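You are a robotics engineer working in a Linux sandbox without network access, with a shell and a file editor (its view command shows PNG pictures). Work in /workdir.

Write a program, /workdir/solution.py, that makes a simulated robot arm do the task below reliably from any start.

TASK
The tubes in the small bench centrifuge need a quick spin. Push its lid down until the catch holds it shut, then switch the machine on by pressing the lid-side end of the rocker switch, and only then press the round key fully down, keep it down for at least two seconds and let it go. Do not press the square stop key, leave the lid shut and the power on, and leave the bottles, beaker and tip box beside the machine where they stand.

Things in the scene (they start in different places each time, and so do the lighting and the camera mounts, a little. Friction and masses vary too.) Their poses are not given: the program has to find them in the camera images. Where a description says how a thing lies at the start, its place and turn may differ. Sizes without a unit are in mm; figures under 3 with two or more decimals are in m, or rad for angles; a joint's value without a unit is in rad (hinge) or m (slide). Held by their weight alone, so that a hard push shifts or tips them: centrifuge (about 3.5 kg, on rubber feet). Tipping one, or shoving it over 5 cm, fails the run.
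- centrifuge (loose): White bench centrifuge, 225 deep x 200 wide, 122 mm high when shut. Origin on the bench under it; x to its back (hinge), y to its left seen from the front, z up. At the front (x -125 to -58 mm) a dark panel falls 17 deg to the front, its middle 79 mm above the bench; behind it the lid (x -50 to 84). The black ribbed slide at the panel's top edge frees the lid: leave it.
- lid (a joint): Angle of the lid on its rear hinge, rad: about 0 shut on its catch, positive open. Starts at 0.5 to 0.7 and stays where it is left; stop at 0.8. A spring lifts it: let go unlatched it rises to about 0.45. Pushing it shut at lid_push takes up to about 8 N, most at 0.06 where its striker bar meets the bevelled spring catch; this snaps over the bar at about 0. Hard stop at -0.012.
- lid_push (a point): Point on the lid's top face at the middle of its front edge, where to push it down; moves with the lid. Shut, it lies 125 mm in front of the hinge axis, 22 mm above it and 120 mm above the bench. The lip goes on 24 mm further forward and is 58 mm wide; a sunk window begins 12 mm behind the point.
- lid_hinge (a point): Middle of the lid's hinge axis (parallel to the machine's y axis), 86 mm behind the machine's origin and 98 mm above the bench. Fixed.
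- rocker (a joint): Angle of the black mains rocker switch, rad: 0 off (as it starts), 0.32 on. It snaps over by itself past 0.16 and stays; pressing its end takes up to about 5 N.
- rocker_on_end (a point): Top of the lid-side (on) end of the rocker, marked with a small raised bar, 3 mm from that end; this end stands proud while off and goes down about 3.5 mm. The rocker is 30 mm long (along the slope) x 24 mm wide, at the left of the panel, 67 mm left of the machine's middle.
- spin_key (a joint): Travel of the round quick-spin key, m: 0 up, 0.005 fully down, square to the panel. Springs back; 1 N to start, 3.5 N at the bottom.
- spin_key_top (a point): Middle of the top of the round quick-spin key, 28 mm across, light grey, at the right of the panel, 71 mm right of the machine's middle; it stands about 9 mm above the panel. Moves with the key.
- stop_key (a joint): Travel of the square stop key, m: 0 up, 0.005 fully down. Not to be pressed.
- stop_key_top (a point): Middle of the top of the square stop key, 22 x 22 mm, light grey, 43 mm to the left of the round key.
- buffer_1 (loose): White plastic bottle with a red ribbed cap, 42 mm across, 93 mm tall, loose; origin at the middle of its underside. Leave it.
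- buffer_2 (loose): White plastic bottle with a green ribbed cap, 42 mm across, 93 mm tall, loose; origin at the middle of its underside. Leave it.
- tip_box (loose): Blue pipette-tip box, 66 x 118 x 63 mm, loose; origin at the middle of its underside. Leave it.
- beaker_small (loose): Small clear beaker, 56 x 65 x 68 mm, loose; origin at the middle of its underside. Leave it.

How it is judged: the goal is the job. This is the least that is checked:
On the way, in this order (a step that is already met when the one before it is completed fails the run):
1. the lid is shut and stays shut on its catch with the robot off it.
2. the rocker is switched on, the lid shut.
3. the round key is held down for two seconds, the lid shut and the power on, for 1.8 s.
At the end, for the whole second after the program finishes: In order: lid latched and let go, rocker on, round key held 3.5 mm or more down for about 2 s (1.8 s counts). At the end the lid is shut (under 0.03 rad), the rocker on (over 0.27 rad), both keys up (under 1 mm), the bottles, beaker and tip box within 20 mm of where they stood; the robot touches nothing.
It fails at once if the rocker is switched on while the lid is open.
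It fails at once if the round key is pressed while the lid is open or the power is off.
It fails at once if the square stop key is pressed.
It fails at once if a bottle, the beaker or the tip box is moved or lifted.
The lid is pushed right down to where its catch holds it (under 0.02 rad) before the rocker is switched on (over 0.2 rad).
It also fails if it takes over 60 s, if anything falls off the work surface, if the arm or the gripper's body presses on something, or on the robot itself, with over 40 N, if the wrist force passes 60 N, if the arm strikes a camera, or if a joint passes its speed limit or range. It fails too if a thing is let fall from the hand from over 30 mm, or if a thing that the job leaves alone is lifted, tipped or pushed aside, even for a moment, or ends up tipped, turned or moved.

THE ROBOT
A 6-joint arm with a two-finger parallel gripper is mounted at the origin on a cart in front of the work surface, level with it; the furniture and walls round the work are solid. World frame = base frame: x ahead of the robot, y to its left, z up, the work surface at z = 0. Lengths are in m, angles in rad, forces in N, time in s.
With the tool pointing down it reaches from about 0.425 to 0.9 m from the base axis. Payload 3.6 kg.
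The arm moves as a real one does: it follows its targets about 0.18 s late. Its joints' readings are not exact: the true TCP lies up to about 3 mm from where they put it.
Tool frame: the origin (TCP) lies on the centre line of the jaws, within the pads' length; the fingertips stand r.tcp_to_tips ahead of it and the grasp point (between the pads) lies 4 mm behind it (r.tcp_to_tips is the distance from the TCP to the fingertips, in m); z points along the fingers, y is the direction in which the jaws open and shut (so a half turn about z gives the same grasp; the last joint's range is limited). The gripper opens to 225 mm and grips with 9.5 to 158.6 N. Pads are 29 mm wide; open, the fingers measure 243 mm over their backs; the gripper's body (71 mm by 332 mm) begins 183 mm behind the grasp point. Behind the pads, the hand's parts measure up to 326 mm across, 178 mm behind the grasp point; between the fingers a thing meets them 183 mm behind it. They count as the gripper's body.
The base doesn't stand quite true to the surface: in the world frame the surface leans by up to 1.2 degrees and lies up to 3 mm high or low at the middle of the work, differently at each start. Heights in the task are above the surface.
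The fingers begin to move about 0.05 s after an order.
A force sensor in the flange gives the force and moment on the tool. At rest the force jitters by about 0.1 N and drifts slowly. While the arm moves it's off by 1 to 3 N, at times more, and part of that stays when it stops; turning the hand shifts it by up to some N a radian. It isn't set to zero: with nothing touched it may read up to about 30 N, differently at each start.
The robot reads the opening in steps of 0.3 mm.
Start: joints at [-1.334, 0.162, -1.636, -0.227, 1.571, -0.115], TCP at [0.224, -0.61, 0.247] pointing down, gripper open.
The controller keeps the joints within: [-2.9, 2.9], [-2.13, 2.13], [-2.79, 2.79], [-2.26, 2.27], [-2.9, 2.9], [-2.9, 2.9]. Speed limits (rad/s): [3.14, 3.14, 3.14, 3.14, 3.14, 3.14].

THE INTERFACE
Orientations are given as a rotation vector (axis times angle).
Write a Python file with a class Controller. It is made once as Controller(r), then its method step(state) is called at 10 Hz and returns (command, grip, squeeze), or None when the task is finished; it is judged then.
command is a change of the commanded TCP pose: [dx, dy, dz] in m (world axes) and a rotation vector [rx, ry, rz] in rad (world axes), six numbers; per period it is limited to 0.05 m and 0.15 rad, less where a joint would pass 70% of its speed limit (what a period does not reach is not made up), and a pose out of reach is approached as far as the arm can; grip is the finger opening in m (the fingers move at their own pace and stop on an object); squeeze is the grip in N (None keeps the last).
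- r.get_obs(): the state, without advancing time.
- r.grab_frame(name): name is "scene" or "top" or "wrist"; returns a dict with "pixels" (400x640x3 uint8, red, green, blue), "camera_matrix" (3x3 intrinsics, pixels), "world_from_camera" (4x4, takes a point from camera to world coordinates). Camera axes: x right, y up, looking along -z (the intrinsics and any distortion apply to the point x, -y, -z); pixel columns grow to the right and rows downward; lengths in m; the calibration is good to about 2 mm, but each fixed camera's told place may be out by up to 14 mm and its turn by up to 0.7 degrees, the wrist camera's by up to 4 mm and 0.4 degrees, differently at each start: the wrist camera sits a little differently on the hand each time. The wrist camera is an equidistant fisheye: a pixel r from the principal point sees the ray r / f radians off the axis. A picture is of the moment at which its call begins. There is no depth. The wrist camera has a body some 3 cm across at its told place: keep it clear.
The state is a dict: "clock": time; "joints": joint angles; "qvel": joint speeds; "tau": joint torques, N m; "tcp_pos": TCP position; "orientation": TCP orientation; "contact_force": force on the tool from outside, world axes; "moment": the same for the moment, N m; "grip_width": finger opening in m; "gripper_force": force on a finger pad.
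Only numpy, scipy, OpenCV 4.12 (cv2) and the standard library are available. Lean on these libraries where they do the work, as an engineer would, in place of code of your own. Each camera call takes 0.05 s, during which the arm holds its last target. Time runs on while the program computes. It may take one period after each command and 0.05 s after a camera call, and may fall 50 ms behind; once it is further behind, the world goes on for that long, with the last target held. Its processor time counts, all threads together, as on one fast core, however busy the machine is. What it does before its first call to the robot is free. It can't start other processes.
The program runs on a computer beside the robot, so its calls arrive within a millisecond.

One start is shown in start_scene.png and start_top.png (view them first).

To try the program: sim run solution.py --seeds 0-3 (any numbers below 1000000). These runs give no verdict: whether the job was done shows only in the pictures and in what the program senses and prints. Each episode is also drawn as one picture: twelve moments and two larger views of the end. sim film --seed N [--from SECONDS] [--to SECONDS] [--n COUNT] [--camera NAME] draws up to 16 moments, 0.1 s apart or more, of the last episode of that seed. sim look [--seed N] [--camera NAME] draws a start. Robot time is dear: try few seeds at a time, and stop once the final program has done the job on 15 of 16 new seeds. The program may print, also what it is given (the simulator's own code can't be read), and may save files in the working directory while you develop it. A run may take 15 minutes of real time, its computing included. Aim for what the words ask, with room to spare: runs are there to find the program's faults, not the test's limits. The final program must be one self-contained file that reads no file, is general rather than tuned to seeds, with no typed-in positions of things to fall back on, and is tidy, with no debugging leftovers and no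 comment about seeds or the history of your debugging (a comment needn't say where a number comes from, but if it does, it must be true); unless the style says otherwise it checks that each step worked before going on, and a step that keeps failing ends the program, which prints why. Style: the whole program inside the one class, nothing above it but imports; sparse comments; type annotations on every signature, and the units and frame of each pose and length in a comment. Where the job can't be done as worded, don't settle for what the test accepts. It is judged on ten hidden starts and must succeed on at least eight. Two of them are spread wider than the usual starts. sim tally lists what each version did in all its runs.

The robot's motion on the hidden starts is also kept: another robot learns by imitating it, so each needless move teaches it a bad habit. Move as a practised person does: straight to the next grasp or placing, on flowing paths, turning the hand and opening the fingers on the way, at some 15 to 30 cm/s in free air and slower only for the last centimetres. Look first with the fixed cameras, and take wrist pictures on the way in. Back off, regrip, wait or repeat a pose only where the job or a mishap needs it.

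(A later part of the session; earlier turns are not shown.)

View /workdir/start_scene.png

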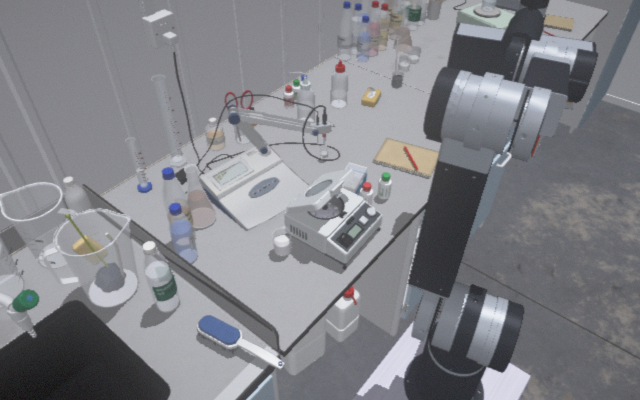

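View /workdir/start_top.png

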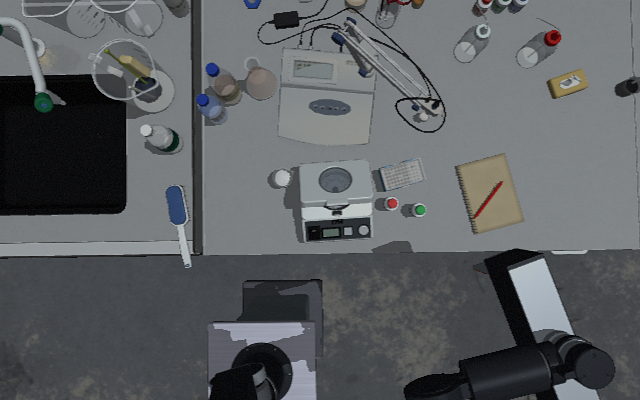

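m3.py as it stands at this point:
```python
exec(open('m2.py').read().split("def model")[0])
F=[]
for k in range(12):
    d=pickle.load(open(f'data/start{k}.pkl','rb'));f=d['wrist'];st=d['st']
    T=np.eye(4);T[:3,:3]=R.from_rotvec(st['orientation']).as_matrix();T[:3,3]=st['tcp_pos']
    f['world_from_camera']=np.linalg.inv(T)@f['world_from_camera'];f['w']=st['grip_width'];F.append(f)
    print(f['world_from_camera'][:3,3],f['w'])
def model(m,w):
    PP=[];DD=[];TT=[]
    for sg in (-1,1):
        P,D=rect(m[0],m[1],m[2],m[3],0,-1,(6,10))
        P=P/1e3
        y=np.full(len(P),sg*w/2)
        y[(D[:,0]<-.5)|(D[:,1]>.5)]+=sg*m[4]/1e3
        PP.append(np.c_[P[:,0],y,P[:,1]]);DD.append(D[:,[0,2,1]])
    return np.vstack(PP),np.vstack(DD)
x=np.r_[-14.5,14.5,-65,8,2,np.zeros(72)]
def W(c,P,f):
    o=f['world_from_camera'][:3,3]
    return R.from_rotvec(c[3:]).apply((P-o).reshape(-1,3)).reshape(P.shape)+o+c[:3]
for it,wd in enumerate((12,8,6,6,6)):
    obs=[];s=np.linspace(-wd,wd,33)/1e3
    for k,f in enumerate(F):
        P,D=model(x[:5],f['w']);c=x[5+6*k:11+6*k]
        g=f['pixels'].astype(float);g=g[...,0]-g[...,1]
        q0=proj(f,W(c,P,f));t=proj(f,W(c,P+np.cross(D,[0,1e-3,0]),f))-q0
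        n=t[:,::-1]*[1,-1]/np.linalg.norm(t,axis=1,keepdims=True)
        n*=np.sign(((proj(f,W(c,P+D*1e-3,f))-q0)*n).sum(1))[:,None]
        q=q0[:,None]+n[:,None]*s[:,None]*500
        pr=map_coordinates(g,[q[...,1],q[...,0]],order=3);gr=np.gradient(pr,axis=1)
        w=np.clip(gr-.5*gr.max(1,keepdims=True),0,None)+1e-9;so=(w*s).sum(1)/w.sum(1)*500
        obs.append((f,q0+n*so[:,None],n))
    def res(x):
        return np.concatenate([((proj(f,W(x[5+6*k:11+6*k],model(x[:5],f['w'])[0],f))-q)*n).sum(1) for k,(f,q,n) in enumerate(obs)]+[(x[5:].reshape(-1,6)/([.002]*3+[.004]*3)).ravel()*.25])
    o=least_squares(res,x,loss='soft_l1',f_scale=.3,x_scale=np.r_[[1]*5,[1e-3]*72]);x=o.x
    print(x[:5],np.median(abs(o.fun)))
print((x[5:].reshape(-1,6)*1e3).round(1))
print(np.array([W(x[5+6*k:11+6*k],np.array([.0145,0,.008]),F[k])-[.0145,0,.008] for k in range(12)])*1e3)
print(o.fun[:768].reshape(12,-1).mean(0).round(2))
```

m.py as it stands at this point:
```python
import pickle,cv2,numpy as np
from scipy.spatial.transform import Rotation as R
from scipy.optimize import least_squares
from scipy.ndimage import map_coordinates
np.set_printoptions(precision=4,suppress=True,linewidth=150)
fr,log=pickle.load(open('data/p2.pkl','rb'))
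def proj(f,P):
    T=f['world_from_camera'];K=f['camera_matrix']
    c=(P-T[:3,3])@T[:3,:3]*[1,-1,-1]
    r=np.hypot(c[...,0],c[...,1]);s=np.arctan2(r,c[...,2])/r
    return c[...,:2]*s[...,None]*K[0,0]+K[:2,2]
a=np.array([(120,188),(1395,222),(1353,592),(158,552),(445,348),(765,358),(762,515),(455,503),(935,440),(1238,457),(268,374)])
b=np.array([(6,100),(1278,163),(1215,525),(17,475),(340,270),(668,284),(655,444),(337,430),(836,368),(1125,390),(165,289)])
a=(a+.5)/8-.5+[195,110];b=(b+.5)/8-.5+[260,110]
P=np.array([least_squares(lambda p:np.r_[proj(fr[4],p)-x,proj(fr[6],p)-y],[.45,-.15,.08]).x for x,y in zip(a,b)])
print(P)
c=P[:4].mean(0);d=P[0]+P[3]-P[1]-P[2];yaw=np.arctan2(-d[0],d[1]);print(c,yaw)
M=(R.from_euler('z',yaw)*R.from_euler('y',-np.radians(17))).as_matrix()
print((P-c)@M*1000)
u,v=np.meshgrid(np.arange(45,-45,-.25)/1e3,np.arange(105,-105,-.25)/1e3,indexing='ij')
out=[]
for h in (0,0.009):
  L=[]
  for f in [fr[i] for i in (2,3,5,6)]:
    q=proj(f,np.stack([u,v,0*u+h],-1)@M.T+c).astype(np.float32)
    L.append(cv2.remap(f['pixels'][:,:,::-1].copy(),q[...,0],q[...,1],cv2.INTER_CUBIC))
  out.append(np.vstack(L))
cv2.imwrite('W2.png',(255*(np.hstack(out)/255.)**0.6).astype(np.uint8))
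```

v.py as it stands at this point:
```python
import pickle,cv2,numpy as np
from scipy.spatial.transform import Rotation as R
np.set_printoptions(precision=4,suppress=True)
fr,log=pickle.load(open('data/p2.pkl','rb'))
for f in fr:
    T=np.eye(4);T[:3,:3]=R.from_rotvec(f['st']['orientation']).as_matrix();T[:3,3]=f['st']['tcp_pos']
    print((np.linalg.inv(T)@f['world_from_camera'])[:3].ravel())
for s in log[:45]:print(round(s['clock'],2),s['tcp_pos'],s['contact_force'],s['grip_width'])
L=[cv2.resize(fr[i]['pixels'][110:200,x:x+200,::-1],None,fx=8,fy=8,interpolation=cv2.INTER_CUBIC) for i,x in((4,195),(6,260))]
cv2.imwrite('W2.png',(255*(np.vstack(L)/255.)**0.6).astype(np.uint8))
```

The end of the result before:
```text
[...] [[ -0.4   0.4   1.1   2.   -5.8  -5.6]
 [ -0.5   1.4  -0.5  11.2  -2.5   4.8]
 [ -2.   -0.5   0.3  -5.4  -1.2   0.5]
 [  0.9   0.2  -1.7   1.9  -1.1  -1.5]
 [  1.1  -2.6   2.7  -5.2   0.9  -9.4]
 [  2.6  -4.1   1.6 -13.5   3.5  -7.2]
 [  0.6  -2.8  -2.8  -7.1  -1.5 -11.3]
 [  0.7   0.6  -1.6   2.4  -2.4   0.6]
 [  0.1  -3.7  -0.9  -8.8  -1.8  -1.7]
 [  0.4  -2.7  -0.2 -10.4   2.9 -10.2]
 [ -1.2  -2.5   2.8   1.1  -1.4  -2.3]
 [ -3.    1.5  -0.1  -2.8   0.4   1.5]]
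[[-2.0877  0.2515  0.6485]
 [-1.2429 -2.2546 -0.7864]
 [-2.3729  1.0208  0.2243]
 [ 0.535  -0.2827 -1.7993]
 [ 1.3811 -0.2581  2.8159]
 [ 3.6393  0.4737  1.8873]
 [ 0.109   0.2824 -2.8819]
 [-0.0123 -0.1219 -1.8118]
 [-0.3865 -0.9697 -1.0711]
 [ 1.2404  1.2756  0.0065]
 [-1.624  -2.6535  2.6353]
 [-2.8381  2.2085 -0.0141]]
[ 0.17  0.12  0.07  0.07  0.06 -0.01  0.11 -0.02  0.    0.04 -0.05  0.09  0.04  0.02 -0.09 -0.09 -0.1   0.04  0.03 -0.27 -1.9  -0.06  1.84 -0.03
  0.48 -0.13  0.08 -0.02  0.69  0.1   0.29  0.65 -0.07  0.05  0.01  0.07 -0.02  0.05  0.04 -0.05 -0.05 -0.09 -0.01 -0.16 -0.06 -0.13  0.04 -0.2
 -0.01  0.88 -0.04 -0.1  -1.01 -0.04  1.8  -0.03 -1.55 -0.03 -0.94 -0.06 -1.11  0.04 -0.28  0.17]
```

```bash
cd /workdir; python3 - <<'E'
s=open('m3.py').read()
a=s.index("def model");b=s.index("def W")
s=s[:a]+'''
def ray(f,q):
    d=(np.array(q)-f['camera_matrix'][:2,2])/f['camera_matrix'][0,0];r=np.hypot(*d)
    return f['world_from_camera'][:3,:3]@np.r_[d[0]/r*np.sin(r),-d[1]/r*np.sin(r),-np.cos(r)]
m0=[]
for X,Y in [(595,140),(622,380),(205,855),(130,525)]:
    d=ray(F[11],[X/10+149.55,Y/10+204.55]);o=F[11]['world_from_camera'][:3,3];p=o+d*(-.1125-o[1])/d[1];print(p);m0+=[p[0]*1e3,p[2]*1e3]
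def model(m,w):
    C=np.reshape(m,(4,2))/1e3;PP=[];DD=[]
    for sg in (-1,1):
        for a,b in zip(C,np.roll(C,-1,0)):
            for t in np.linspace(.15,.85,8):
                p=a+t*(b-a);d=(b-a)/np.linalg.norm(b-a);d=np.array([-d[1],d[0]]);d*=np.sign(d@(C.mean(0)-p))
                PP.append([p[0],sg*w/2,p[1]]);DD.append([d[0],0,d[1]])
    return np.array(PP),np.array(DD)
x=np.r_[m0,np.zeros(72)]
'''+s[b:].replace('x[:5]','x[:8]').replace('5+6*k:11+6*k','8+6*k:14+6*k').replace('x[5:]','x[8:]').replace('[1]*5','[1]*8')
open('m3.py','w').write(s)
E
python3 m3.py | tail -40
```

```text
  File "/workdir/m3.py", line 1
    exec(open('m2.py').read().split("
                                    ^
SyntaxError: unterminated string literal (detected at line 1)
```

```bash
cd /workdir; cat > m3.py <<'E'
exec(open('m.py').read().split("a=np.array")[0])
F=[]
for k in range(12):
    d=pickle.load(open(f'data/start{k}.pkl','rb'));f=d['wrist'];st=d['st']
    T=np.eye(4);T[:3,:3]=R.from_rotvec(st['orientation']).as_matrix();T[:3,3]=st['tcp_pos']
    f['world_from_camera']=np.linalg.inv(T)@f['world_from_camera'];f['w']=st['grip_width'];F.append(f)
def ray(f,q):
    d=(np.array(q)-f['camera_matrix'][:2,2])/f['camera_matrix'][0,0];r=np.hypot(*d)
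    return f['world_from_camera'][:3,:3]@np.r_[d[0]/r*np.sin(r),-d[1]/r*np.sin(r),-np.cos(r)]
m0=[]
for X,Y in [(595,140),(622,380),(205,855),(130,525)]:
    d=ray(F[11],[X/10+149.55,Y/10+204.55]);o=F[11]['world_from_camera'][:3,3];p=o+d*(-.1125-o[1])/d[1];print(p);m0+=[p[0]*1e3,p[2]*1e3]
def model(m,w):
    C=np.reshape(m,(4,2))/1e3;PP=[];DD=[]
    for sg in (-1,1):
        for a,b in zip(C,np.roll(C,-1,0)):
            d=(b-a)/np.linalg.norm(b-a);d=np.array([-d[1],d[0]]);d*=np.sign(d@(C.mean(0)-a))
            for t in np.linspace(.15,.85,8):
                p=a+t*(b-a)
                PP.append([p[0],sg*w/2,p[1]]);DD.append([d[0],0,d[1]])
    return np.array(PP),np.array(DD)
x=np.r_[m0,np.zeros(72)]
def W(c,P,f):
    o=f['world_from_camera'][:3,3]
    return R.from_rotvec(c[3:]).apply((P-o).reshape(-1,3)).reshape(P.shape)+o+c[:3]
for it,wd in enumerate((7,4,3,3)):
    obs=[];s=np.linspace(-wd,wd,33)
    for k,f in enumerate(F):
        P,D=model(x[:8],f['w']);c=x[8+6*k:14+6*k]
        g=f['pixels'].astype(float);g=g[...,0]-g[...,1]
        q0=proj(f,W(c,P,f));t=proj(f,W(c,P+np.cross(D,[0,1e-3,0]),f))-q0
        n=t[:,::-1]*[1,-1]/np.linalg.norm(t,axis=1,keepdims=True)
        n*=np.sign(((proj(f,W(c,P+D*1e-3,f))-q0)*n).sum(1))[:,None]
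        q=q0[:,None]+n[:,None]*s[:,None]
        pr=map_coordinates(g,[q[...,1],q[...,0]],order=3);gr=np.gradient(pr,axis=1)
        w=np.clip(gr-.5*gr.max(1,keepdims=True),0,None)+1e-9;so=(w*s).sum(1)/w.sum(1)
        obs.append((f,q0+n*so[:,None],n))
    def res(x):
        P=model(x[:8],F[0]['w'])[0]
        return np.concatenate([((proj(f,W(x[8+6*k:14+6*k],P,f))-q)*n).sum(1) for k,(f,q,n) in enumerate(obs)]+[(x[8:].reshape(-1,6)/([.002]*3+[.003]*3)).ravel()*.4])
    o=least_squares(res,x,loss='soft_l1',f_scale=.3,x_scale=np.r_[[1]*8,[1e-3]*72]);x=o.x
    print(x[:8],np.median(abs(o.fun)))
print((x[8:].reshape(-1,6)*1e3).round(1))
print(np.array([W(x[8+6*k:14+6*k],np.array([.0145,0,.008]),F[k])-[.0145,0,.008] for k in range(12)])*1e3)
print(o.fun[:768].reshape(12,-1).mean(0).round(2))
E
python3 m3.py
```

```text
[ 0.0082 -0.1125  0.0119]
[-0.019  -0.1125  0.0125]
[-0.018  -0.1125 -0.0946]
[ 0.0108 -0.1125 -0.0962]
[  13.9503    3.0677  -13.4298    2.7585  -13.5502 -101.0655   14.2284 -101.1941] 0.1116797274503372
[  13.9463    3.1293  -13.3931    2.8579  -13.5951 -101.1476   14.1808 -101.0682] 0.10864225490936552
[  13.9372    3.1447  -13.387     2.8479  -13.5962 -101.1432   14.1846 -101.0762] 0.11149516834545331
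[  13.9372    3.145   -13.3873    2.8486  -13.5967 -101.1435   14.1847 -101.0759] 0.11179401962530462
[[-1.3  1.2 -0.5  4.  -1.  -3.8]
 [-0.8 -2.3 -0.3  2.6 -0.3 -2.4]
 [-2.2  0.6  0.4 -2.3  0.7  2.2]
 [ 0.9  0.3 -1.3  2.5  0.2 -1.1]
 [ 1.6 -0.2  2.9  1.   0.4 -5.3]
 [ 3.6  0.2  1.5 -3.2  0.9  1.2]
 [ 0.8  0.7 -2.8  0.6 -1.1 -3.9]
 [ 0.6 -1.8 -0.7 -2.  -0.6 -4.9]
 [-0.  -1.7 -0.8 -3.5 -0.2  2.1]
 [ 0.9  0.7 -0.9 -3.2  1.8 -2.6]
 [-1.4 -3.1  2.4  0.1  0.4 -3.3]
 [-2.3  0.7  1.6 -4.2 -1.1 -0. ]]
[[-1.5834  0.3633 -0.5733]
 [-0.8482 -2.8945 -0.3135]
 [-1.9889  1.0487  0.4907]
 [ 0.94   -0.3439 -1.2705]
 [ 1.661  -0.11    2.9093]
 [ 3.8819  1.0841  1.6183]
 [ 0.4607  0.8589 -2.9214]
 [ 0.3815 -0.7881 -0.7802]
 [-0.0715 -0.8388 -0.8075]
 [ 1.4042  1.8801 -0.7769]
 [-1.3324 -2.825   2.3844]
 [-2.645   1.9407  1.5534]]
[ 0.08  0.06 -0.03 -0.08 -0.07  0.03  0.08  0.04  0.1   0.04  0.17  0.07  0.16  0.06  0.23  0.06  0.05  0.03  0.06  0.    0.01  0.02 -0.01  0.
  0.07  0.08  0.06  0.08  0.06  0.04  0.09  0.12  0.03 -0.13  0.09 -0.1   0.12 -0.17  0.09 -0.14 -0.09 -0.05 -0.1  -0.1  -0.08 -0.1  -0.13 -0.05
 -0.06 -0.02  0.02 -0.08 -0.04 -0.01  0.01  0.01 -0.03 -0.05 -0.12 -0.08  0.   -0.1  -0.13 -0.08]
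```

```bash
cd /workdir; cat > m4.py <<'E'
exec(open('m.py').read().split("a=np.array")[0])
Rm=R.from_rotvec([0.015,-0.01,-0.0422]);c=np.array([0.4339,-0.1275,0.0834]);o=c-Rm.apply([-.0915,0,.079])
u,v=np.meshgrid(np.arange(0,160,.4)/1e3,np.arange(110,-110,-.4)/1e3,indexing='ij')
rows=[]
for a in (.5,.55,.6):
  L=[]
  for f in [fr[i] for i in (0,1,6)]:
    P=np.stack([.086-u*np.cos(a)+.022*np.sin(a),v,.098+u*np.sin(a)+.022*np.cos(a)],-1)
    q=proj(f,P@Rm.as_matrix().T+o).astype(np.float32)
    im=cv2.remap(f['pixels'][:,:,::-1].copy(),q[...,0],q[...,1],cv2.INTER_CUBIC)
    for y in (int(113/.4),int(125/.4),int(149/.4)):im[y,::4]=(0,0,255)
    im[::4,275]=(0,0,255)
    L.append(im)
  rows.append(np.hstack(L))
cv2.imwrite('W2.png',np.vstack(rows))
E
python3 m4.py
```

View /workdir/W2.png

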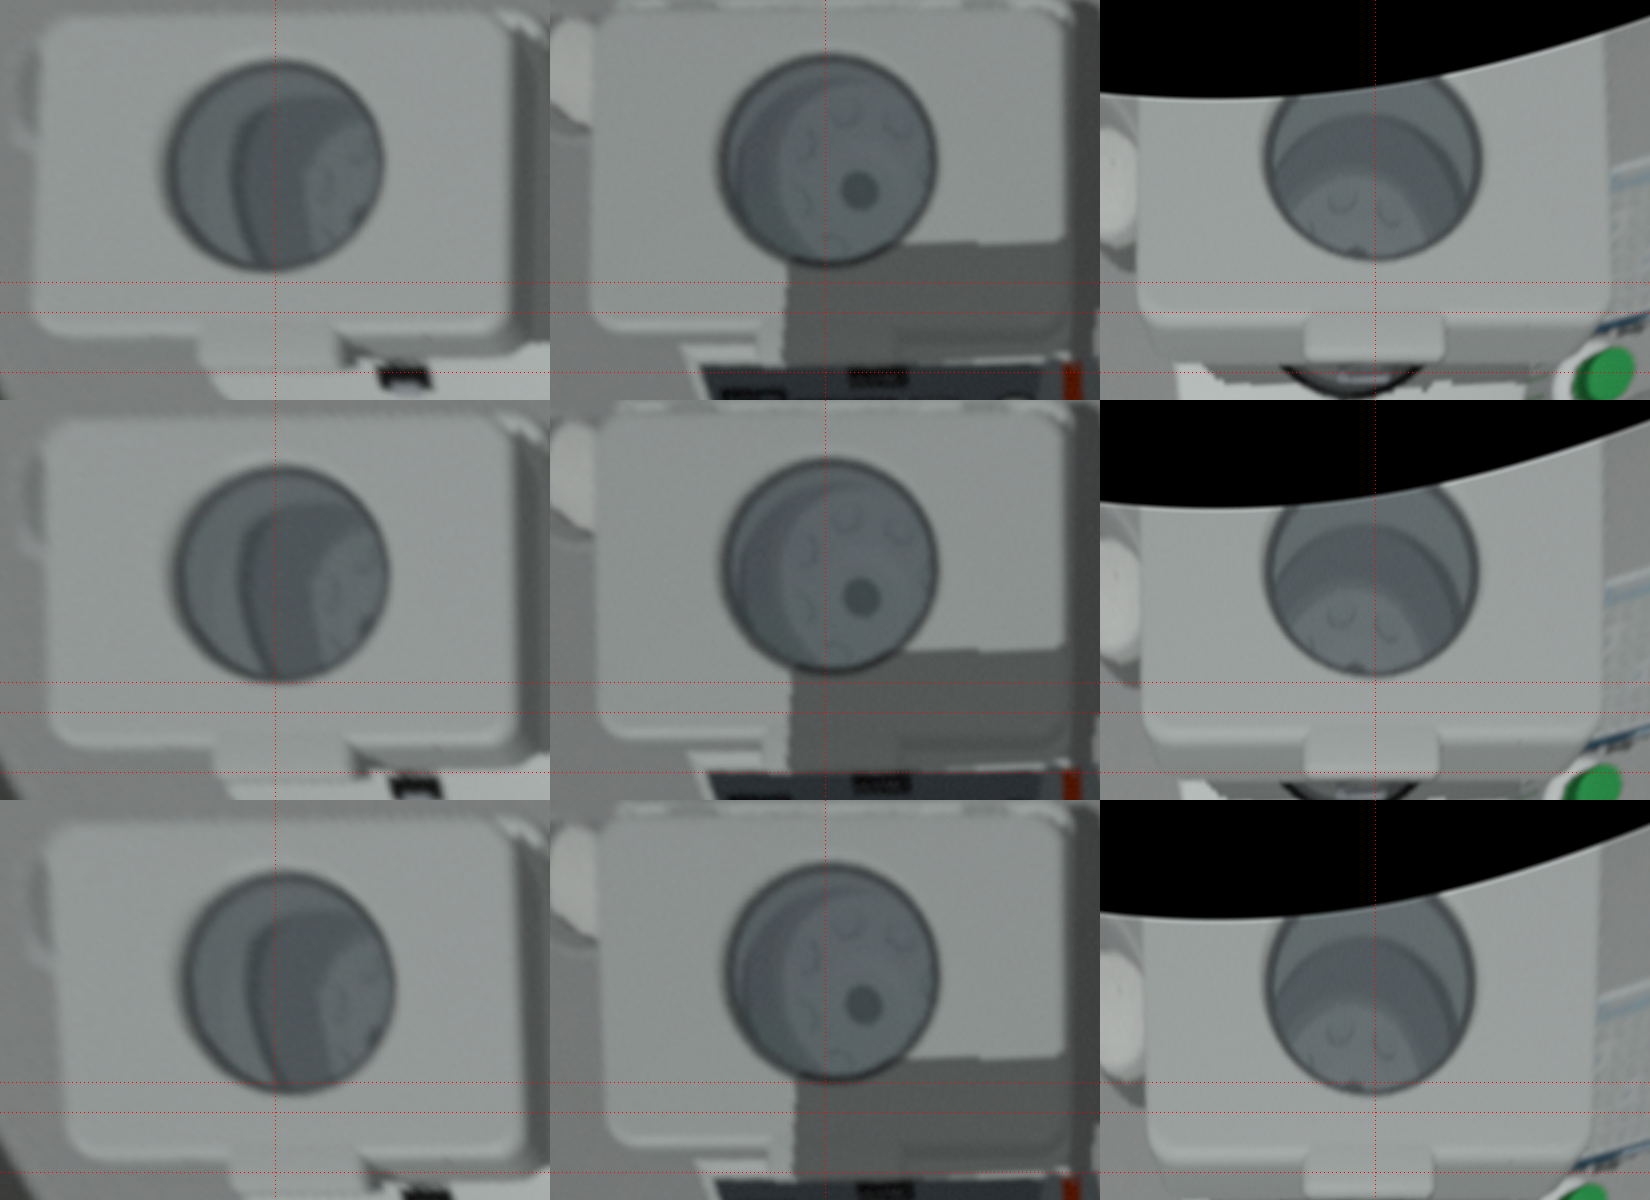

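```bash
cd /workdir; cat > solution.py <<'E'
from collections.abc import Callable, Generator
from typing import Any

import cv2
import numpy as np
from scipy.interpolate import BPoly
from scipy.ndimage import map_coordinates
from scipy.optimize import least_squares
from scipy.spatial.transform import Rotation


class Controller:
    """Shuts the centrifuge's lid, switches it on and holds the quick-spin key, all with the closed fingertips.

    Lengths are in m, angles in rad, forces in N, times in s. The frames are:
      world    the robot's base.
      machine  on the bench under the centrifuge: x to its back, y to its left, z up.
      panel    at the middle of the dark panel: x up the slope, y to the left, z out of the panel.
      tool     at the TCP: z along the fingers, y across the jaws, x towards the wrist camera.
    A pose is [x, y, z, rotation vector]. The "tip" is the middle of the closed fingertips' end face.
    """

    class Failure(Exception):
        """A step of the job cannot be completed."""

    DT = 0.1  # s
    TRIES = 3
    SQUEEZE = 40.0  # N
    FREE_SPEED = 0.28  # m/s
    LID_SPEED = 0.09  # m/s
    PRESS_SPEED = 0.010  # m/s
    ACCELERATION = 0.6  # m/s^2
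    HOLD_TIME = 2.3  # s

    SLOPE = np.radians(17.0)
    PANEL_MIDDLE = np.array([-0.0915, 0.0, 0.079])  # m, machine frame
    PANEL_AXES = Rotation.from_euler("y", -SLOPE).as_matrix()  # machine from panel
    HINGE = np.array([0.086, 0.0, 0.098])  # m, machine frame
    LID_TOP = 0.022  # m above the hinge axis, lid shut
    LID_PUSH = 0.125  # m in front of the hinge axis, lid shut
    WINDOW = (0.069, 0.044)  # m: its middle in front of the hinge axis, its radius

    # Rectangles are (x from, x to, y from, y to, z); m, panel frame.
    FACE = (-0.0297, 0.0297, -0.091, 0.091, 0.0)
    DISPLAY = (-0.0184, 0.0051, -0.0025, 0.0428, 0.0026)
    STOP_KEY = (-0.0155, 0.0065, -0.039, -0.017, 0.009)
    ROCKER = (-0.024, 0.014, 0.051, 0.083, 0.003)
    SPIN_KEY = np.array([-0.0045, -0.071, 0.009])  # m, panel frame: middle of its top
    SPIN_KEY_RADIUS = 0.014  # m
    KEY_TRAVEL = 0.005  # m
    ROCKER_MARK = np.array([0.0057, 0.067, 0.0125])  # m, panel frame: the white bar while off
    ROCKER_TRAVEL = 0.0035  # m

    TIP_HALF_WIDTH = 0.0145  # m, along tool x
    PAD_OUTLINE = (-0.0138, 0.0138, -0.1011, 0.003)  # m, tool frame: x from, x to, z from, z to

    def __init__(self, r: Any) -> None:
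        self.r = r
        self.state: dict = {}
        self.edges = self._panel_edges()
        self.views: list[tuple] = []
        self.machine = np.zeros(6)  # pose, world frame
        self.mount = np.eye(4)  # true wrist camera in the frame of the told one, m
        self.target = np.zeros(3)  # commanded tip, m, world frame
        self.velocity = np.zeros(3)  # commanded, m/s, world frame
        self.attitude = Rotation.identity()  # commanded tool orientation, world frame
        self.job = self._job()

    def step(self, state: dict) -> tuple[np.ndarray, float, float] | None:
        self.state = state
        try:
            command = next(self.job, None)
        except self.Failure as failure:
            print(f"Stopped: {failure}")
            return None
        return None if command is None else (command, 0.0, self.SQUEEZE)

    # The job

    def _job(self) -> Generator:
        self.target = self._tip()
        self.attitude = Rotation.from_rotvec(self.state["orientation"])
        self._find_machine()
        self._calibrate_wrist_camera()
        lid = yield from self._approach()
        yield from self._shut_lid(lid)
        yield from self._switch_on()
        yield from self._spin()
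        print("Done: lid latched, power on, quick-spin key held and released.")

    def _approach(self) -> Generator:
        """Flies towards the lid, taking wrist pictures on the way; returns the lid's angle."""
        lid, seen = 0.7, False
        for distance in (0.24, 0.13):  # m still to go
            yield from self._follow(*self._path_to_lid(lid, to_catch=False), leave=distance)
            frame = self._grab("wrist")
            if self._refine_machine(frame, search=not seen):
                lid, seen = self._lid_angle(frame), True
        if seen:
            return lid
        yield from self._follow(self._curve(self._world([-0.13, 0.0, 0.25])), self.FREE_SPEED)
        for _ in range(self.TRIES):
            frame = self._grab("wrist")
            if self._refine_machine(frame, search=True):
                return self._lid_angle(frame)
            yield self._command(self.target)
        raise self.Failure("the wrist camera cannot make out the centrifuge's panel")

    def _shut_lid(self, lid: float) -> Generator:
        """Pushes the lid to its stop, moves on to the rocker and checks from there that it stayed shut."""
        for _ in range(self.TRIES):
            rest = self.state["contact_force"]
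            yield from self._follow(*self._path_to_lid(lid, to_catch=True), end_speed=self.PRESS_SPEED)
            shut = self._world(self._lid_tip(0.0))
            yield from self._press(shut, np.array([0.0, 0.0, -1.0]), rest, force=13.0, beyond=0.008)
            yield from self._hop(self._rocker_tip(0.006), rise=0.022, fall=0.02, end_speed=self.PRESS_SPEED, leave=0.015)
            frame = self._grab("wrist")
            lid = self._lid_angle(frame)
            if lid < 0.04:
                return
        raise self.Failure(f"the lid does not stay on its catch (it stands at {lid:.2f} rad)")

    def _switch_on(self) -> Generator:
        yield from self._follow(self._curve(self._rocker_tip(0.003)), self.FREE_SPEED, end_speed=self.PRESS_SPEED)
        rest = self.state["contact_force"]
        yield from self._press(self._rocker_tip(-self.ROCKER_TRAVEL), self._inward(), rest, force=9.0, beyond=0.005)
        yield from self._hop(self._key_tip(0.003), rise=0.03, fall=0.03, end_speed=self.PRESS_SPEED, leave=0.04)
        frame = self._grab("wrist")

    def _spin(self) -> Generator:
        yield from self._follow(self._curve(self._key_tip(0.003), fall=0.015), self.FREE_SPEED, end_speed=self.PRESS_SPEED)
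        rest = self.state["contact_force"]
        yield from self._press(self._key_tip(-self.KEY_TRAVEL), self._inward(), rest, force=7.0, beyond=0.005)
        self._command_hold = self._tip()
        yield self._command(self.target - self._inward() * 0.001)
        for _ in range(23):
            yield self._command(self.target)
        yield from self._follow(self._curve(self._key_tip(0.05)), self.FREE_SPEED)
        for _ in range(3):
            yield self._command(self.target)
        self._grab("wrist")

    # Places for the tip

    def _world(self, points: Any, pose: np.ndarray | None = None) -> np.ndarray:
        """Machine frame to world frame, m."""
        pose = self.machine if pose is None else pose
        return np.asarray(points) @ cv2.Rodrigues(pose[3:])[0].T + pose[:3]

    def _from_panel(self, points: np.ndarray) -> np.ndarray:
        """Panel frame to machine frame, m."""
        return points @ self.PANEL_AXES.T + self.PANEL_MIDDLE

    def _from_lid(self, ahead: Any, left: Any, angle: Any) -> np.ndarray:
        """Points (m, machine frame) of the lid's top face, `ahead` of the hinge and `left` of the middle (m)."""
        cos, sin = np.cos(angle), np.sin(angle)
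        parts = np.broadcast_arrays(self.LID_TOP * sin - ahead * cos, left, self.LID_TOP * cos + ahead * sin)
        return self.HINGE + np.stack(parts, axis=-1)

    def _lid_tip(self, angle: Any) -> np.ndarray:
        """Tip (m, machine frame) whose front edge rests on the lid; flat on the push point once shut."""
        return self._from_lid(self.LID_PUSH + 0.01, 0.0, angle) + [self.TIP_HALF_WIDTH, 0.0, 0.0]

    def _panel_tip(self, point: np.ndarray) -> np.ndarray:
        """Tip (m, world frame) whose rear edge, the first to meet the slope, is at `point` (m, panel frame)."""
        return self._world(self._from_panel(point) - [self.TIP_HALF_WIDTH, 0.0, 0.0])

    def _rocker_tip(self, clearance: float) -> np.ndarray:
        """Tip (m, world frame) just overlapping the rocker's lid-side end, `clearance` (m) above it."""
        return self._panel_tip(self.ROCKER_MARK + [0.004, 0.0, clearance])

    def _key_tip(self, clearance: float) -> np.ndarray:
        """Tip (m, world frame) over the round key's middle, `clearance` (m) above it."""
        return self._panel_tip(self.SPIN_KEY + [0.0, 0.0, clearance])

    def _inward(self) -> np.ndarray:
        """Unit vector into the panel, world frame."""
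        return self.machine[:3] - self._world(self.PANEL_AXES[:, 2])

    def _tip(self) -> np.ndarray:
        """Measured tip, m, world frame."""
        offset = Rotation.from_rotvec(self.state["orientation"]).apply([0.0, 0.0, self.r.tcp_to_tips])
        return self.state["tcp_pos"] + offset

    # Motion

    def _command(self, tip: np.ndarray, attitude: Rotation | None = None) -> np.ndarray:
        """The command that takes the target to `tip` (m, world frame); the tool only turns about the vertical."""
        attitude = self.attitude if attitude is None else attitude
        shift, turn = tip - self.target, (attitude * self.attitude.inv()).as_rotvec()
        self.target, self.attitude, self.velocity = tip, attitude, shift / self.DT
        return np.r_[shift, turn]

    def _curve(self, end: np.ndarray, rise: float = 0.0, fall: float = 0.0) -> np.ndarray:
        """Path (m, world frame) to `end` that leaves along the present motion, or upward by `rise` (m), and
        arrives from `fall` (m) above."""
        speed = np.linalg.norm(self.velocity)
        lead = self.velocity * min(0.3, np.linalg.norm(end - self.target) / (3 * speed + 1e-9))
        first = self.target + ([0.0, 0.0, rise] if rise else lead)
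        controls = np.array([self.target, first, end + [0.0, 0.0, fall], end])
        return BPoly(controls[:, None], [0.0, 1.0])(np.linspace(0.0, 1.0, 100))

    def _path_to_lid(self, lid: float, to_catch: bool) -> tuple[np.ndarray, np.ndarray]:
        """Path (m, world frame) and its speed limits (m/s): down onto the lid, then round the hinge."""
        entry = self._world(self._lid_tip(lid + 0.08))
        path = self._curve(entry, fall=0.07)
        speeds = np.full(len(path), self.FREE_SPEED)
        speeds[-1] = self.LID_SPEED
        if to_catch:
            arc = self._world(self._lid_tip(np.linspace(lid + 0.08, 0.03, 60)[1:]))
            path, speeds = np.vstack([path, arc]), np.r_[speeds, np.full(len(arc), self.LID_SPEED)]
        return path, speeds

    def _hop(self, end: np.ndarray, rise: float, fall: float, end_speed: float, leave: float) -> Generator:
        """Lifts off and arcs over to `end` (m, world frame)."""
        self.velocity = np.zeros(3)
        yield from self._follow(self._curve(end, rise, fall), self.FREE_SPEED, end_speed, leave)

    def _follow(self, path: np.ndarray, speeds: Any, end_speed: float = 0.0, leave: float = 0.0) -> Generator:
        """Runs along `path` (m, world frame) within `speeds` (m/s), turning the hand square to the machine.
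        Returns, still under way, once no more than `leave` (m) remains."""
        lengths = np.linalg.norm(np.diff(path, axis=0), axis=1) + 1e-9
        along = np.r_[0.0, np.cumsum(lengths)]
        limits = np.broadcast_to(speeds, along.shape).copy()
        limits[0], limits[-1] = np.linalg.norm(self.velocity), end_speed
        speed = np.sqrt(np.min(limits**2 + 2 * self.ACCELERATION * np.abs(along[:, None] - along), axis=1))
        times = np.r_[0.0, np.cumsum(2 * lengths / (speed[1:] + speed[:-1]))]
        start = self.attitude
        square = Rotation.from_euler("xz", [np.pi, self.machine[5]])
        turn = (square * start.inv()).as_rotvec()
        for time in np.linspace(0.0, times[-1], max(1, round(times[-1] / self.DT)) + 1)[1:]:
            done = np.interp(time, times, along)
            tip = np.array([np.interp(done, along, axis) for axis in path.T])
            share = np.sin(np.pi / 2 * done / along[-1])
            yield self._command(tip, Rotation.from_rotvec(turn * share) * start)
            if along[-1] - done <= leave:
                return

    def _press(self, bottom: np.ndarray, direction: np.ndarray, rest: np.ndarray, force: float, beyond: float) -> Generator:
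        """Creeps along `direction` until it meets `force` (N) or is `beyond` (m) past `bottom` (m, world frame)."""
        while (self._tip() - bottom) @ direction < beyond:
            if (rest - self.state["contact_force"]) @ direction > force:
                return True
            yield self._command(self.target + direction * self.PRESS_SPEED * self.DT)
        return False

    # Vision

    def _grab(self, name: str) -> dict:
        frame = dict(self.r.grab_frame(name), fisheye=name == "wrist")
        if frame["fisheye"]:
            frame["world_from_camera"] = frame["world_from_camera"] @ self.mount
        # On a log scale an edge is as strong in shadow as in the light.
        frame["shade"] = np.log(cv2.cvtColor(frame["pixels"], cv2.COLOR_RGB2GRAY).astype(np.float32) + 30.0)
        return frame

    @staticmethod
    def _project(frame: dict, points: np.ndarray) -> np.ndarray:
        """Pixels of `points` (m, world frame)."""
        camera, matrix = frame["world_from_camera"], frame["camera_matrix"]
        local = (points - camera[:3, 3]) @ (camera[:3, :3] * [1.0, -1.0, -1.0])
        if frame["fisheye"]:
            radius = np.hypot(local[..., 0], local[..., 1]) + 1e-12
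            scale = np.arctan2(radius, local[..., 2]) / radius
        else:
            scale = 1.0 / local[..., 2]
        return local[..., :2] * scale[..., None] * matrix.diagonal()[:2] + matrix[:2, 2]

    @staticmethod
    def _sample(image: np.ndarray, pixels: np.ndarray) -> np.ndarray:
        return map_coordinates(image, [pixels[..., 1], pixels[..., 0]], order=1, mode="nearest")

    @staticmethod
    def _outline(box: tuple, spacing: float) -> tuple[np.ndarray, np.ndarray]:
        """Points (m, in the box's frame) round a rectangle, clear of its corners, and their outward normals."""
        x0, x1, y0, y1, z = box
        points, normals = [], []
        for a, b, normal in (((x0, y0), (x0, y1), (-1, 0)), ((x1, y0), (x1, y1), (1, 0)),
                             ((x0, y0), (x1, y0), (0, -1)), ((x0, y1), (x1, y1), (0, 1))):
            a, b = np.array([*a, z]), np.array([*b, z])
            for share in np.linspace(0.15, 0.85, round(np.linalg.norm(b - a) / spacing)):
                points.append(a + share * (b - a))
                normals.append([*normal, 0.0])
        return np.array(points), np.array(normals)

    def _panel_edges(self) -> tuple[np.ndarray, np.ndarray, np.ndarray]:
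        """Points (m) on the panel's edges, their tangents and their normals from dark to light; machine frame."""
        face, face_out = self._outline(self.FACE, 0.006)
        display, display_out = self._outline(self.DISPLAY, 0.004)
        stop, stop_out = self._outline(self.STOP_KEY, 0.004)
        angles = np.radians(np.linspace(110.0, 250.0, 10))
        spin_out = np.c_[np.cos(angles), np.sin(angles), np.zeros_like(angles)]
        front = stop_out[:, 0] < -0.5  # the keys' light flanks blur their other edges
        points = np.vstack([face, display, stop[front], self.SPIN_KEY + self.SPIN_KEY_RADIUS * spin_out])
        normals = np.vstack([face_out, -display_out, -stop_out[front], -spin_out])
        tangents = np.cross(normals, [0.0, 0.0, 1.0])
        return self._from_panel(points), tangents @ self.PANEL_AXES.T, normals @ self.PANEL_AXES.T

    def _template(self, cell: float) -> np.ndarray:
        """The panel in its white rim, with rows along panel x and columns along panel y, `cell` (m) apart."""
        x, y = np.meshgrid(np.arange(-11 * 4 - 1.5, 11 * 4 + 2) * cell / 4, np.arange(-32 * 4 - 1.5, 32 * 4 + 2) * cell / 4,
                           indexing="ij")
        image = np.full(x.shape, 160.0, np.float32)
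        for box, grey in ((self.FACE, 50), (self.ROCKER, 15), (self.DISPLAY, 105), (self.STOP_KEY, 140)):
            image[(x > box[0]) & (x < box[1]) & (y > box[2]) & (y < box[3])] = grey
        image[np.hypot(x - self.SPIN_KEY[0], y - self.SPIN_KEY[1]) < self.SPIN_KEY_RADIUS] = 140
        return np.log(cv2.resize(image, None, fx=0.25, fy=0.25, interpolation=cv2.INTER_AREA) + 30.0)

    def _match_panel(self, frame: dict, centre: np.ndarray, reach: tuple, yaws: np.ndarray,
                     axes: np.ndarray) -> tuple[float, np.ndarray]:
        """Best score and machine pose (world frame) within `reach` (m) of `centre` (m, world frame), searched
        in the plane that the first two columns of `axes` span in the machine frame."""
        cell = 0.003  # m
        template = self._template(cell)
        rows, columns = (round(r / cell) for r in reach)
        x, y = (np.arange(-n - size // 2, n + size // 2 + 1) * cell for n, size in zip((rows, columns), template.shape))
        grid = (x[:, None, None] * axes[:, 0] + y[None, :, None] * axes[:, 1])
        eye = frame["world_from_camera"][:3, 3]
        best = (-1.0, np.zeros(6))
        for yaw in yaws:
            turn = Rotation.from_euler("z", yaw).as_matrix()
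            pixels = self._project(frame, grid @ turn.T + centre).astype(np.float32)
            view = cv2.remap(frame["shade"], pixels, None, cv2.INTER_LINEAR, borderMode=cv2.BORDER_REPLICATE)
            _, score, _, (column, row) = cv2.minMaxLoc(cv2.matchTemplate(view, template, cv2.TM_CCOEFF_NORMED))
            if score > best[0]:
                ray = centre + turn @ axes[:, :2] @ [(row - rows) * cell, (column - columns) * cell] - eye
                middle = eye + ray * (self.PANEL_MIDDLE[2] - eye[2]) / ray[2]
                best = (score, np.r_[middle - turn @ self.PANEL_MIDDLE, 0.0, 0.0, yaw])
        return best

    def _find_machine(self) -> None:
        """Searches the bench within the arm's reach for the panel, seen from the top camera."""
        centre = np.array([0.55, 0.0, self.PANEL_MIDDLE[2]])  # m, world frame
        axes = np.diag([np.cos(self.SLOPE), 1.0, 1.0])
        for _ in range(self.TRIES):
            score, self.machine = self._match_panel(self._grab("top"), centre, (0.35, 0.5),
                                                    np.radians(np.arange(-48, 49, 6)), axes)
            self.score = score
            if score > 0.55:
                return
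        raise self.Failure("the top camera does not show the centrifuge's panel")

    def _find_edges(self, image: np.ndarray, project: Callable, edges: tuple, reach: float) -> tuple:
        """Looks `reach` pixels to either side of each model edge for the steepest rise.
        Returns which were found, their pixels and the edges' normals in the image."""
        points, tangents, normals = edges
        pixels = project(points)
        across = (project(points + 1e-3 * tangents) - pixels)[:, ::-1] * [1.0, -1.0]
        across /= np.linalg.norm(across, axis=1, keepdims=True)
        across *= np.sign(np.sum((project(points + 1e-3 * normals) - pixels) * across, axis=1, keepdims=True))
        offsets = np.arange(-reach, reach + 0.1, 0.25)
        profiles = self._sample(image, pixels[:, None] + across[:, None] * offsets[:, None])
        rise = np.gradient(profiles, axis=1)
        peak = rise.max(axis=1)
        near_peak = np.abs(offsets - offsets[rise.argmax(axis=1), None]) < 2.0
        weights = np.clip(rise - 0.4 * peak[:, None], 0.0, None) * near_peak + 1e-12
        found = peak > 0.3 * np.percentile(peak, 75)
        pixels = pixels + across * (weights @ offsets / weights.sum(axis=1))[:, None]
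        return found, pixels[found], across[found]

    def _calibrate_wrist_camera(self) -> None:
        """Finds the camera's true seat on the hand from the outlines of the open fingers' red pads."""
        frame = self._grab("wrist")
        redness = frame["pixels"][..., 0].astype(np.float32) - frame["pixels"][..., 1]
        outline, outward = self._outline((*self.PAD_OUTLINE, 0.0), 0.005)
        half = np.array([0.0, self.state["grip_width"] / 2, 0.0])
        tool = Rotation.from_rotvec(self.state["orientation"])
        points = tool.apply(np.vstack([outline[:, [0, 2, 1]] + side * half for side in (-1, 1)])) + self.state["tcp_pos"]
        normals = tool.apply(np.tile(-outward[:, [0, 2, 1]], (2, 1)))
        edges = (points, np.cross(normals, tool.apply([0.0, 1.0, 0.0])), normals)
        spread = np.repeat([0.002, 0.003], 3)  # m, rad

        def seat(pose: np.ndarray) -> np.ndarray:
            return np.block([[cv2.Rodrigues(pose[3:])[0], pose[:3, None]], [np.eye(4)[3:]]])

        def project(pose: np.ndarray, where: np.ndarray) -> np.ndarray:
            return self._project(dict(frame, world_from_camera=frame["world_from_camera"] @ seat(pose)), where)

        error = np.zeros(6)
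        for reach in (8.0, 3.0):
            found, pixels, across = self._find_edges(redness, lambda where: project(error, where), edges, reach)
            fit = least_squares(
                lambda pose: np.r_[np.sum((project(pose, points[found]) - pixels) * across, axis=1), 0.4 * pose / spread],
                error, x_scale=spread, loss="soft_l1", f_scale=0.4, ftol=1e-3)
            error = fit.x
        self.cal = (error, np.mean(np.abs(fit.fun) < 0.7), found.mean())
        if np.sum(np.abs(fit.fun[:-6]) < 0.7) < 0.5 * len(points):
            raise self.Failure("the wrist camera does not show the finger pads")
        self.mount = seat(error)

    def _refine_machine(self, frame: dict, search: bool) -> bool:
        """Fits the machine's pose to the panel's edges in this and the earlier wrist pictures."""
        pose = self.machine
        if search:
            self.score, pose = self._match_panel(frame, self._world(self.PANEL_MIDDLE), (0.045, 0.045),
                                        pose[5] + np.radians(np.arange(-6, 7, 2)), self.PANEL_AXES)
        points = self.edges[0]

        def misfit(pose: np.ndarray, view: tuple) -> np.ndarray:
            picture, found, pixels, across = view
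            return np.sum((self._project(picture, self._world(points[found], pose)) - pixels) * across, axis=1)

        def residuals(pose: np.ndarray) -> np.ndarray:
            level = pose[2:5] / [0.006, 0.012, 0.012]  # the bench is near z = 0 and nearly level
            return np.concatenate([*(misfit(pose, view) for view in views), 0.7 * level])

        for reach in (4.0, 2.5):
            seen = self._find_edges(frame["shade"], lambda where: self._project(frame, self._world(where, pose)),
                                    self.edges, reach)
            views = [*self.views, (frame, *seen)]
            pose = least_squares(residuals, pose, x_scale=np.repeat([0.001, 0.01], 3), loss="soft_l1", f_scale=0.3,
                                 ftol=1e-3).x
        self.q = np.sum(np.abs(misfit(pose, views[-1])) < 0.8) / len(points)
        if np.sum(np.abs(misfit(pose, views[-1])) < 0.8) < 0.5 * len(points):
            return False
        self.machine, self.views = pose, views
        return True

    def _lid_angle(self, frame: dict) -> float:
        """The angle (rad) at which the rim of the lid's window best fits the picture."""
        angles = np.arange(-0.02, 0.85, 0.005)
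        around = np.linspace(0.0, 2 * np.pi, 48, endpoint=False)
        middle, radius = self.WINDOW
        inside, outside = (
            self._sample(frame["shade"], self._project(frame, self._world(
                self._from_lid(middle + r * np.cos(around), r * np.sin(around), angles[:, None]))))
            for r in (radius - 0.002, radius + 0.002))
        self.ls = np.clip(outside - inside, -0.4, 0.4).mean(axis=1)
        return float(angles[np.argmax(np.clip(outside - inside, -0.4, 0.4).mean(axis=1))])
E
cat > off.py <<'E'
import pickle,time,numpy as np,cv2
cv2.setNumThreads(1)
from solution import Controller
np.set_printoptions(precision=4,suppress=True,linewidth=170)
class Rb:
    tcp_to_tips=.008
    def grab_frame(s,n):return s.d[n]
for k in list(range(1,12))+[0]:
    r=Rb();r.d=pickle.load(open(f'data/start{k}.pkl','rb'));c=Controller(r);c.state=r.d['st']
    t=time.process_time();c._find_machine();t1=time.process_time();c._calibrate_wrist_camera()
    print(k,round(c.score,2),c.machine,c.cal,round(t1-t,3),round(time.process_time()-t1,3))
fr,_=pickle.load(open('data/p2.pkl','rb'));m=c.machine
for joint in (0,1):
  c.views=[]
  for f in fr:
    r.d={'wrist':f}
    if not joint:c.views=[];c.machine=m
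    t=time.process_time();F=c._grab('wrist');ok=c._refine_machine(F,not c.views)
    print(ok,round(c.score,2),round(c.q,2),c.machine,c._rocker_tip(0),c._lid_angle(F),c.ls.max().round(2),round(time.process_time()-t,3))
E
OMP_NUM_THREADS=1 python3 off.py
```

```text
1 0.85 [ 0.5354 -0.063  -0.      0.      0.      0.    ] (array([ 0.0024,  0.0003, -0.0001,  0.0013, -0.0018, -0.003 ]), np.float64(1.0), np.float64(1.0)) 0.171 0.016
2 0.87 [ 0.5388 -0.1587 -0.      0.      0.     -0.1047] (array([-0.0005,  0.002 ,  0.0009, -0.0013,  0.0018,  0.0026]), np.float64(0.9912280701754386), np.float64(1.0)) 0.169 0.011
3 0.9 [ 0.5145 -0.2527 -0.      0.      0.     -0.1047] (array([-0.0003, -0.001 , -0.0015,  0.0006, -0.0023, -0.0019]), np.float64(0.9824561403508771), np.float64(1.0)) 0.139 0.011
4 0.88 [ 0.5382 -0.1232 -0.      0.      0.     -0.2094] (array([ 0.0001, -0.0026,  0.0024,  0.0003, -0.    , -0.0052]), np.float64(1.0), np.float64(1.0)) 0.16 0.012
5 0.86 [ 0.5403 -0.0992 -0.      0.      0.     -0.2094] (array([-0.0004, -0.0041,  0.0005, -0.0012,  0.0022,  0.0023]), np.float64(0.9736842105263158), np.float64(1.0)) 0.155 0.014
6 0.86 [ 0.5204 -0.196  -0.      0.      0.     -0.1047] (array([-0.001 , -0.0005, -0.003 ,  0.0017, -0.0006, -0.0037]), np.float64(1.0), np.float64(1.0)) 0.157 0.011
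7 0.89 [ 0.5484 -0.0783 -0.      0.      0.     -0.3142] (array([ 0.0015, -0.001 , -0.0009,  0.0021,  0.0023, -0.0038]), np.float64(1.0), np.float64(1.0)) 0.147 0.012
8 0.87 [ 0.5514 -0.0665 -0.      0.      0.     -0.1047] (array([ 0.0015, -0.0003, -0.0008,  0.0011,  0.0024,  0.0033]), np.float64(1.0), np.float64(1.0)) 0.161 0.012
9 0.85 [ 0.544 -0.159 -0.     0.     0.     0.   ] (array([-0.0009, -0.0008, -0.0013, -0.0023,  0.0031, -0.0016]), np.float64(1.0), np.float64(1.0)) 0.163 0.011
10 0.9 [ 0.5403 -0.182  -0.      0.      0.     -0.2094] (array([ 0.0028,  0.0006,  0.0025, -0.0006, -0.0002, -0.0029]), np.float64(1.0), np.float64(1.0)) 0.156 0.012
11 0.85 [ 0.516  -0.1593 -0.      0.      0.     -0.3142] (array([-0.0008,  0.0015,  0.0021,  0.0014,  0.0037,  0.0011]), np.float64(0.9736842105263158), np.float64(1.0)) 0.151 0.011
0 0.83 [ 0.5384 -0.1345 -0.      0.      0.     -0.1047] (array([-0.0013,  0.001 , -0.0002,  0.0013, -0.0031, -0.0043]), np.float64(1.0), np.float64(1.0)) 0.153 0.011
True 0.88 0.95 [ 0.5285 -0.1289  0.0026  0.0099 -0.0425 -0.0466] [ 0.4274 -0.0581  0.0928] 0.5850000000000001 0.1 0.017
True 0.81 0.85 [ 0.5279 -0.1304  0.0008  0.003  -0.0356 -0.0403] [ 0.427  -0.0596  0.0912] 0.7450000000000001 0.1 0.016
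True 0.84 0.96 [ 0.5299 -0.1305  0.0048  0.0115 -0.0402 -0.0445] [ 0.4289 -0.0601  0.0954] 0.5950000000000001 0.3 0.016
True 0.85 0.95 [ 0.5278 -0.1297  0.0028  0.0193 -0.0123 -0.0445] [ 0.4293 -0.0601  0.0967] 0.55 0.39 0.017
True 0.84 0.95 [ 0.53   -0.1304  0.0051  0.0136 -0.0296 -0.0446] [ 0.4299 -0.0601  0.0969] 0.56 0.37 0.017
True 0.85 0.97 [ 0.5281 -0.1291  0.0029  0.0202 -0.0238 -0.0446] [ 0.4285 -0.0596  0.0957] 0.5650000000000001 0.27 0.015
True 0.87 0.99 [ 0.5317 -0.1306  0.0065  0.0087 -0.0427 -0.0425] [ 0.4303 -0.0601  0.0966] 0.5700000000000001 0.24 0.015
True 0.89 0.95 [ 0.5285 -0.1289  0.0026  0.01   -0.0425 -0.0467] [ 0.4274 -0.0581  0.0928] 0.5850000000000001 0.1 0.015
True 0.89 0.83 [ 0.5289 -0.1303  0.0031 -0.0002 -0.0442 -0.043 ] [ 0.4274 -0.0589  0.0924] 0.7650000000000001 0.07 0.009
True 0.89 0.97 [ 0.5304 -0.1314  0.0067 -0.0005 -0.0496 -0.0424] [ 0.4284 -0.0601  0.0954] 0.6000000000000001 0.17 0.011
True 0.89 0.95 [ 0.5301 -0.1312  0.0066  0.0021 -0.0428 -0.0429] [ 0.4288 -0.0601  0.0962] 0.555 0.17 0.014
True 0.89 0.8 [ 0.5304 -0.1312  0.007   0.0035 -0.0432 -0.0436] [ 0.4291 -0.0601  0.0966] 0.5800000000000001 0.29 0.015
True 0.89 0.88 [ 0.53   -0.1309  0.0064  0.0075 -0.0407 -0.0445] [ 0.429  -0.0601  0.0967] 0.4900000000000001 0.12 0.017
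False 0.89 0.43 [ 0.53   -0.1309  0.0064  0.0075 -0.0407 -0.0445] [ 0.429  -0.0601  0.0967] 0.5850000000000001 0.23 0.016
```

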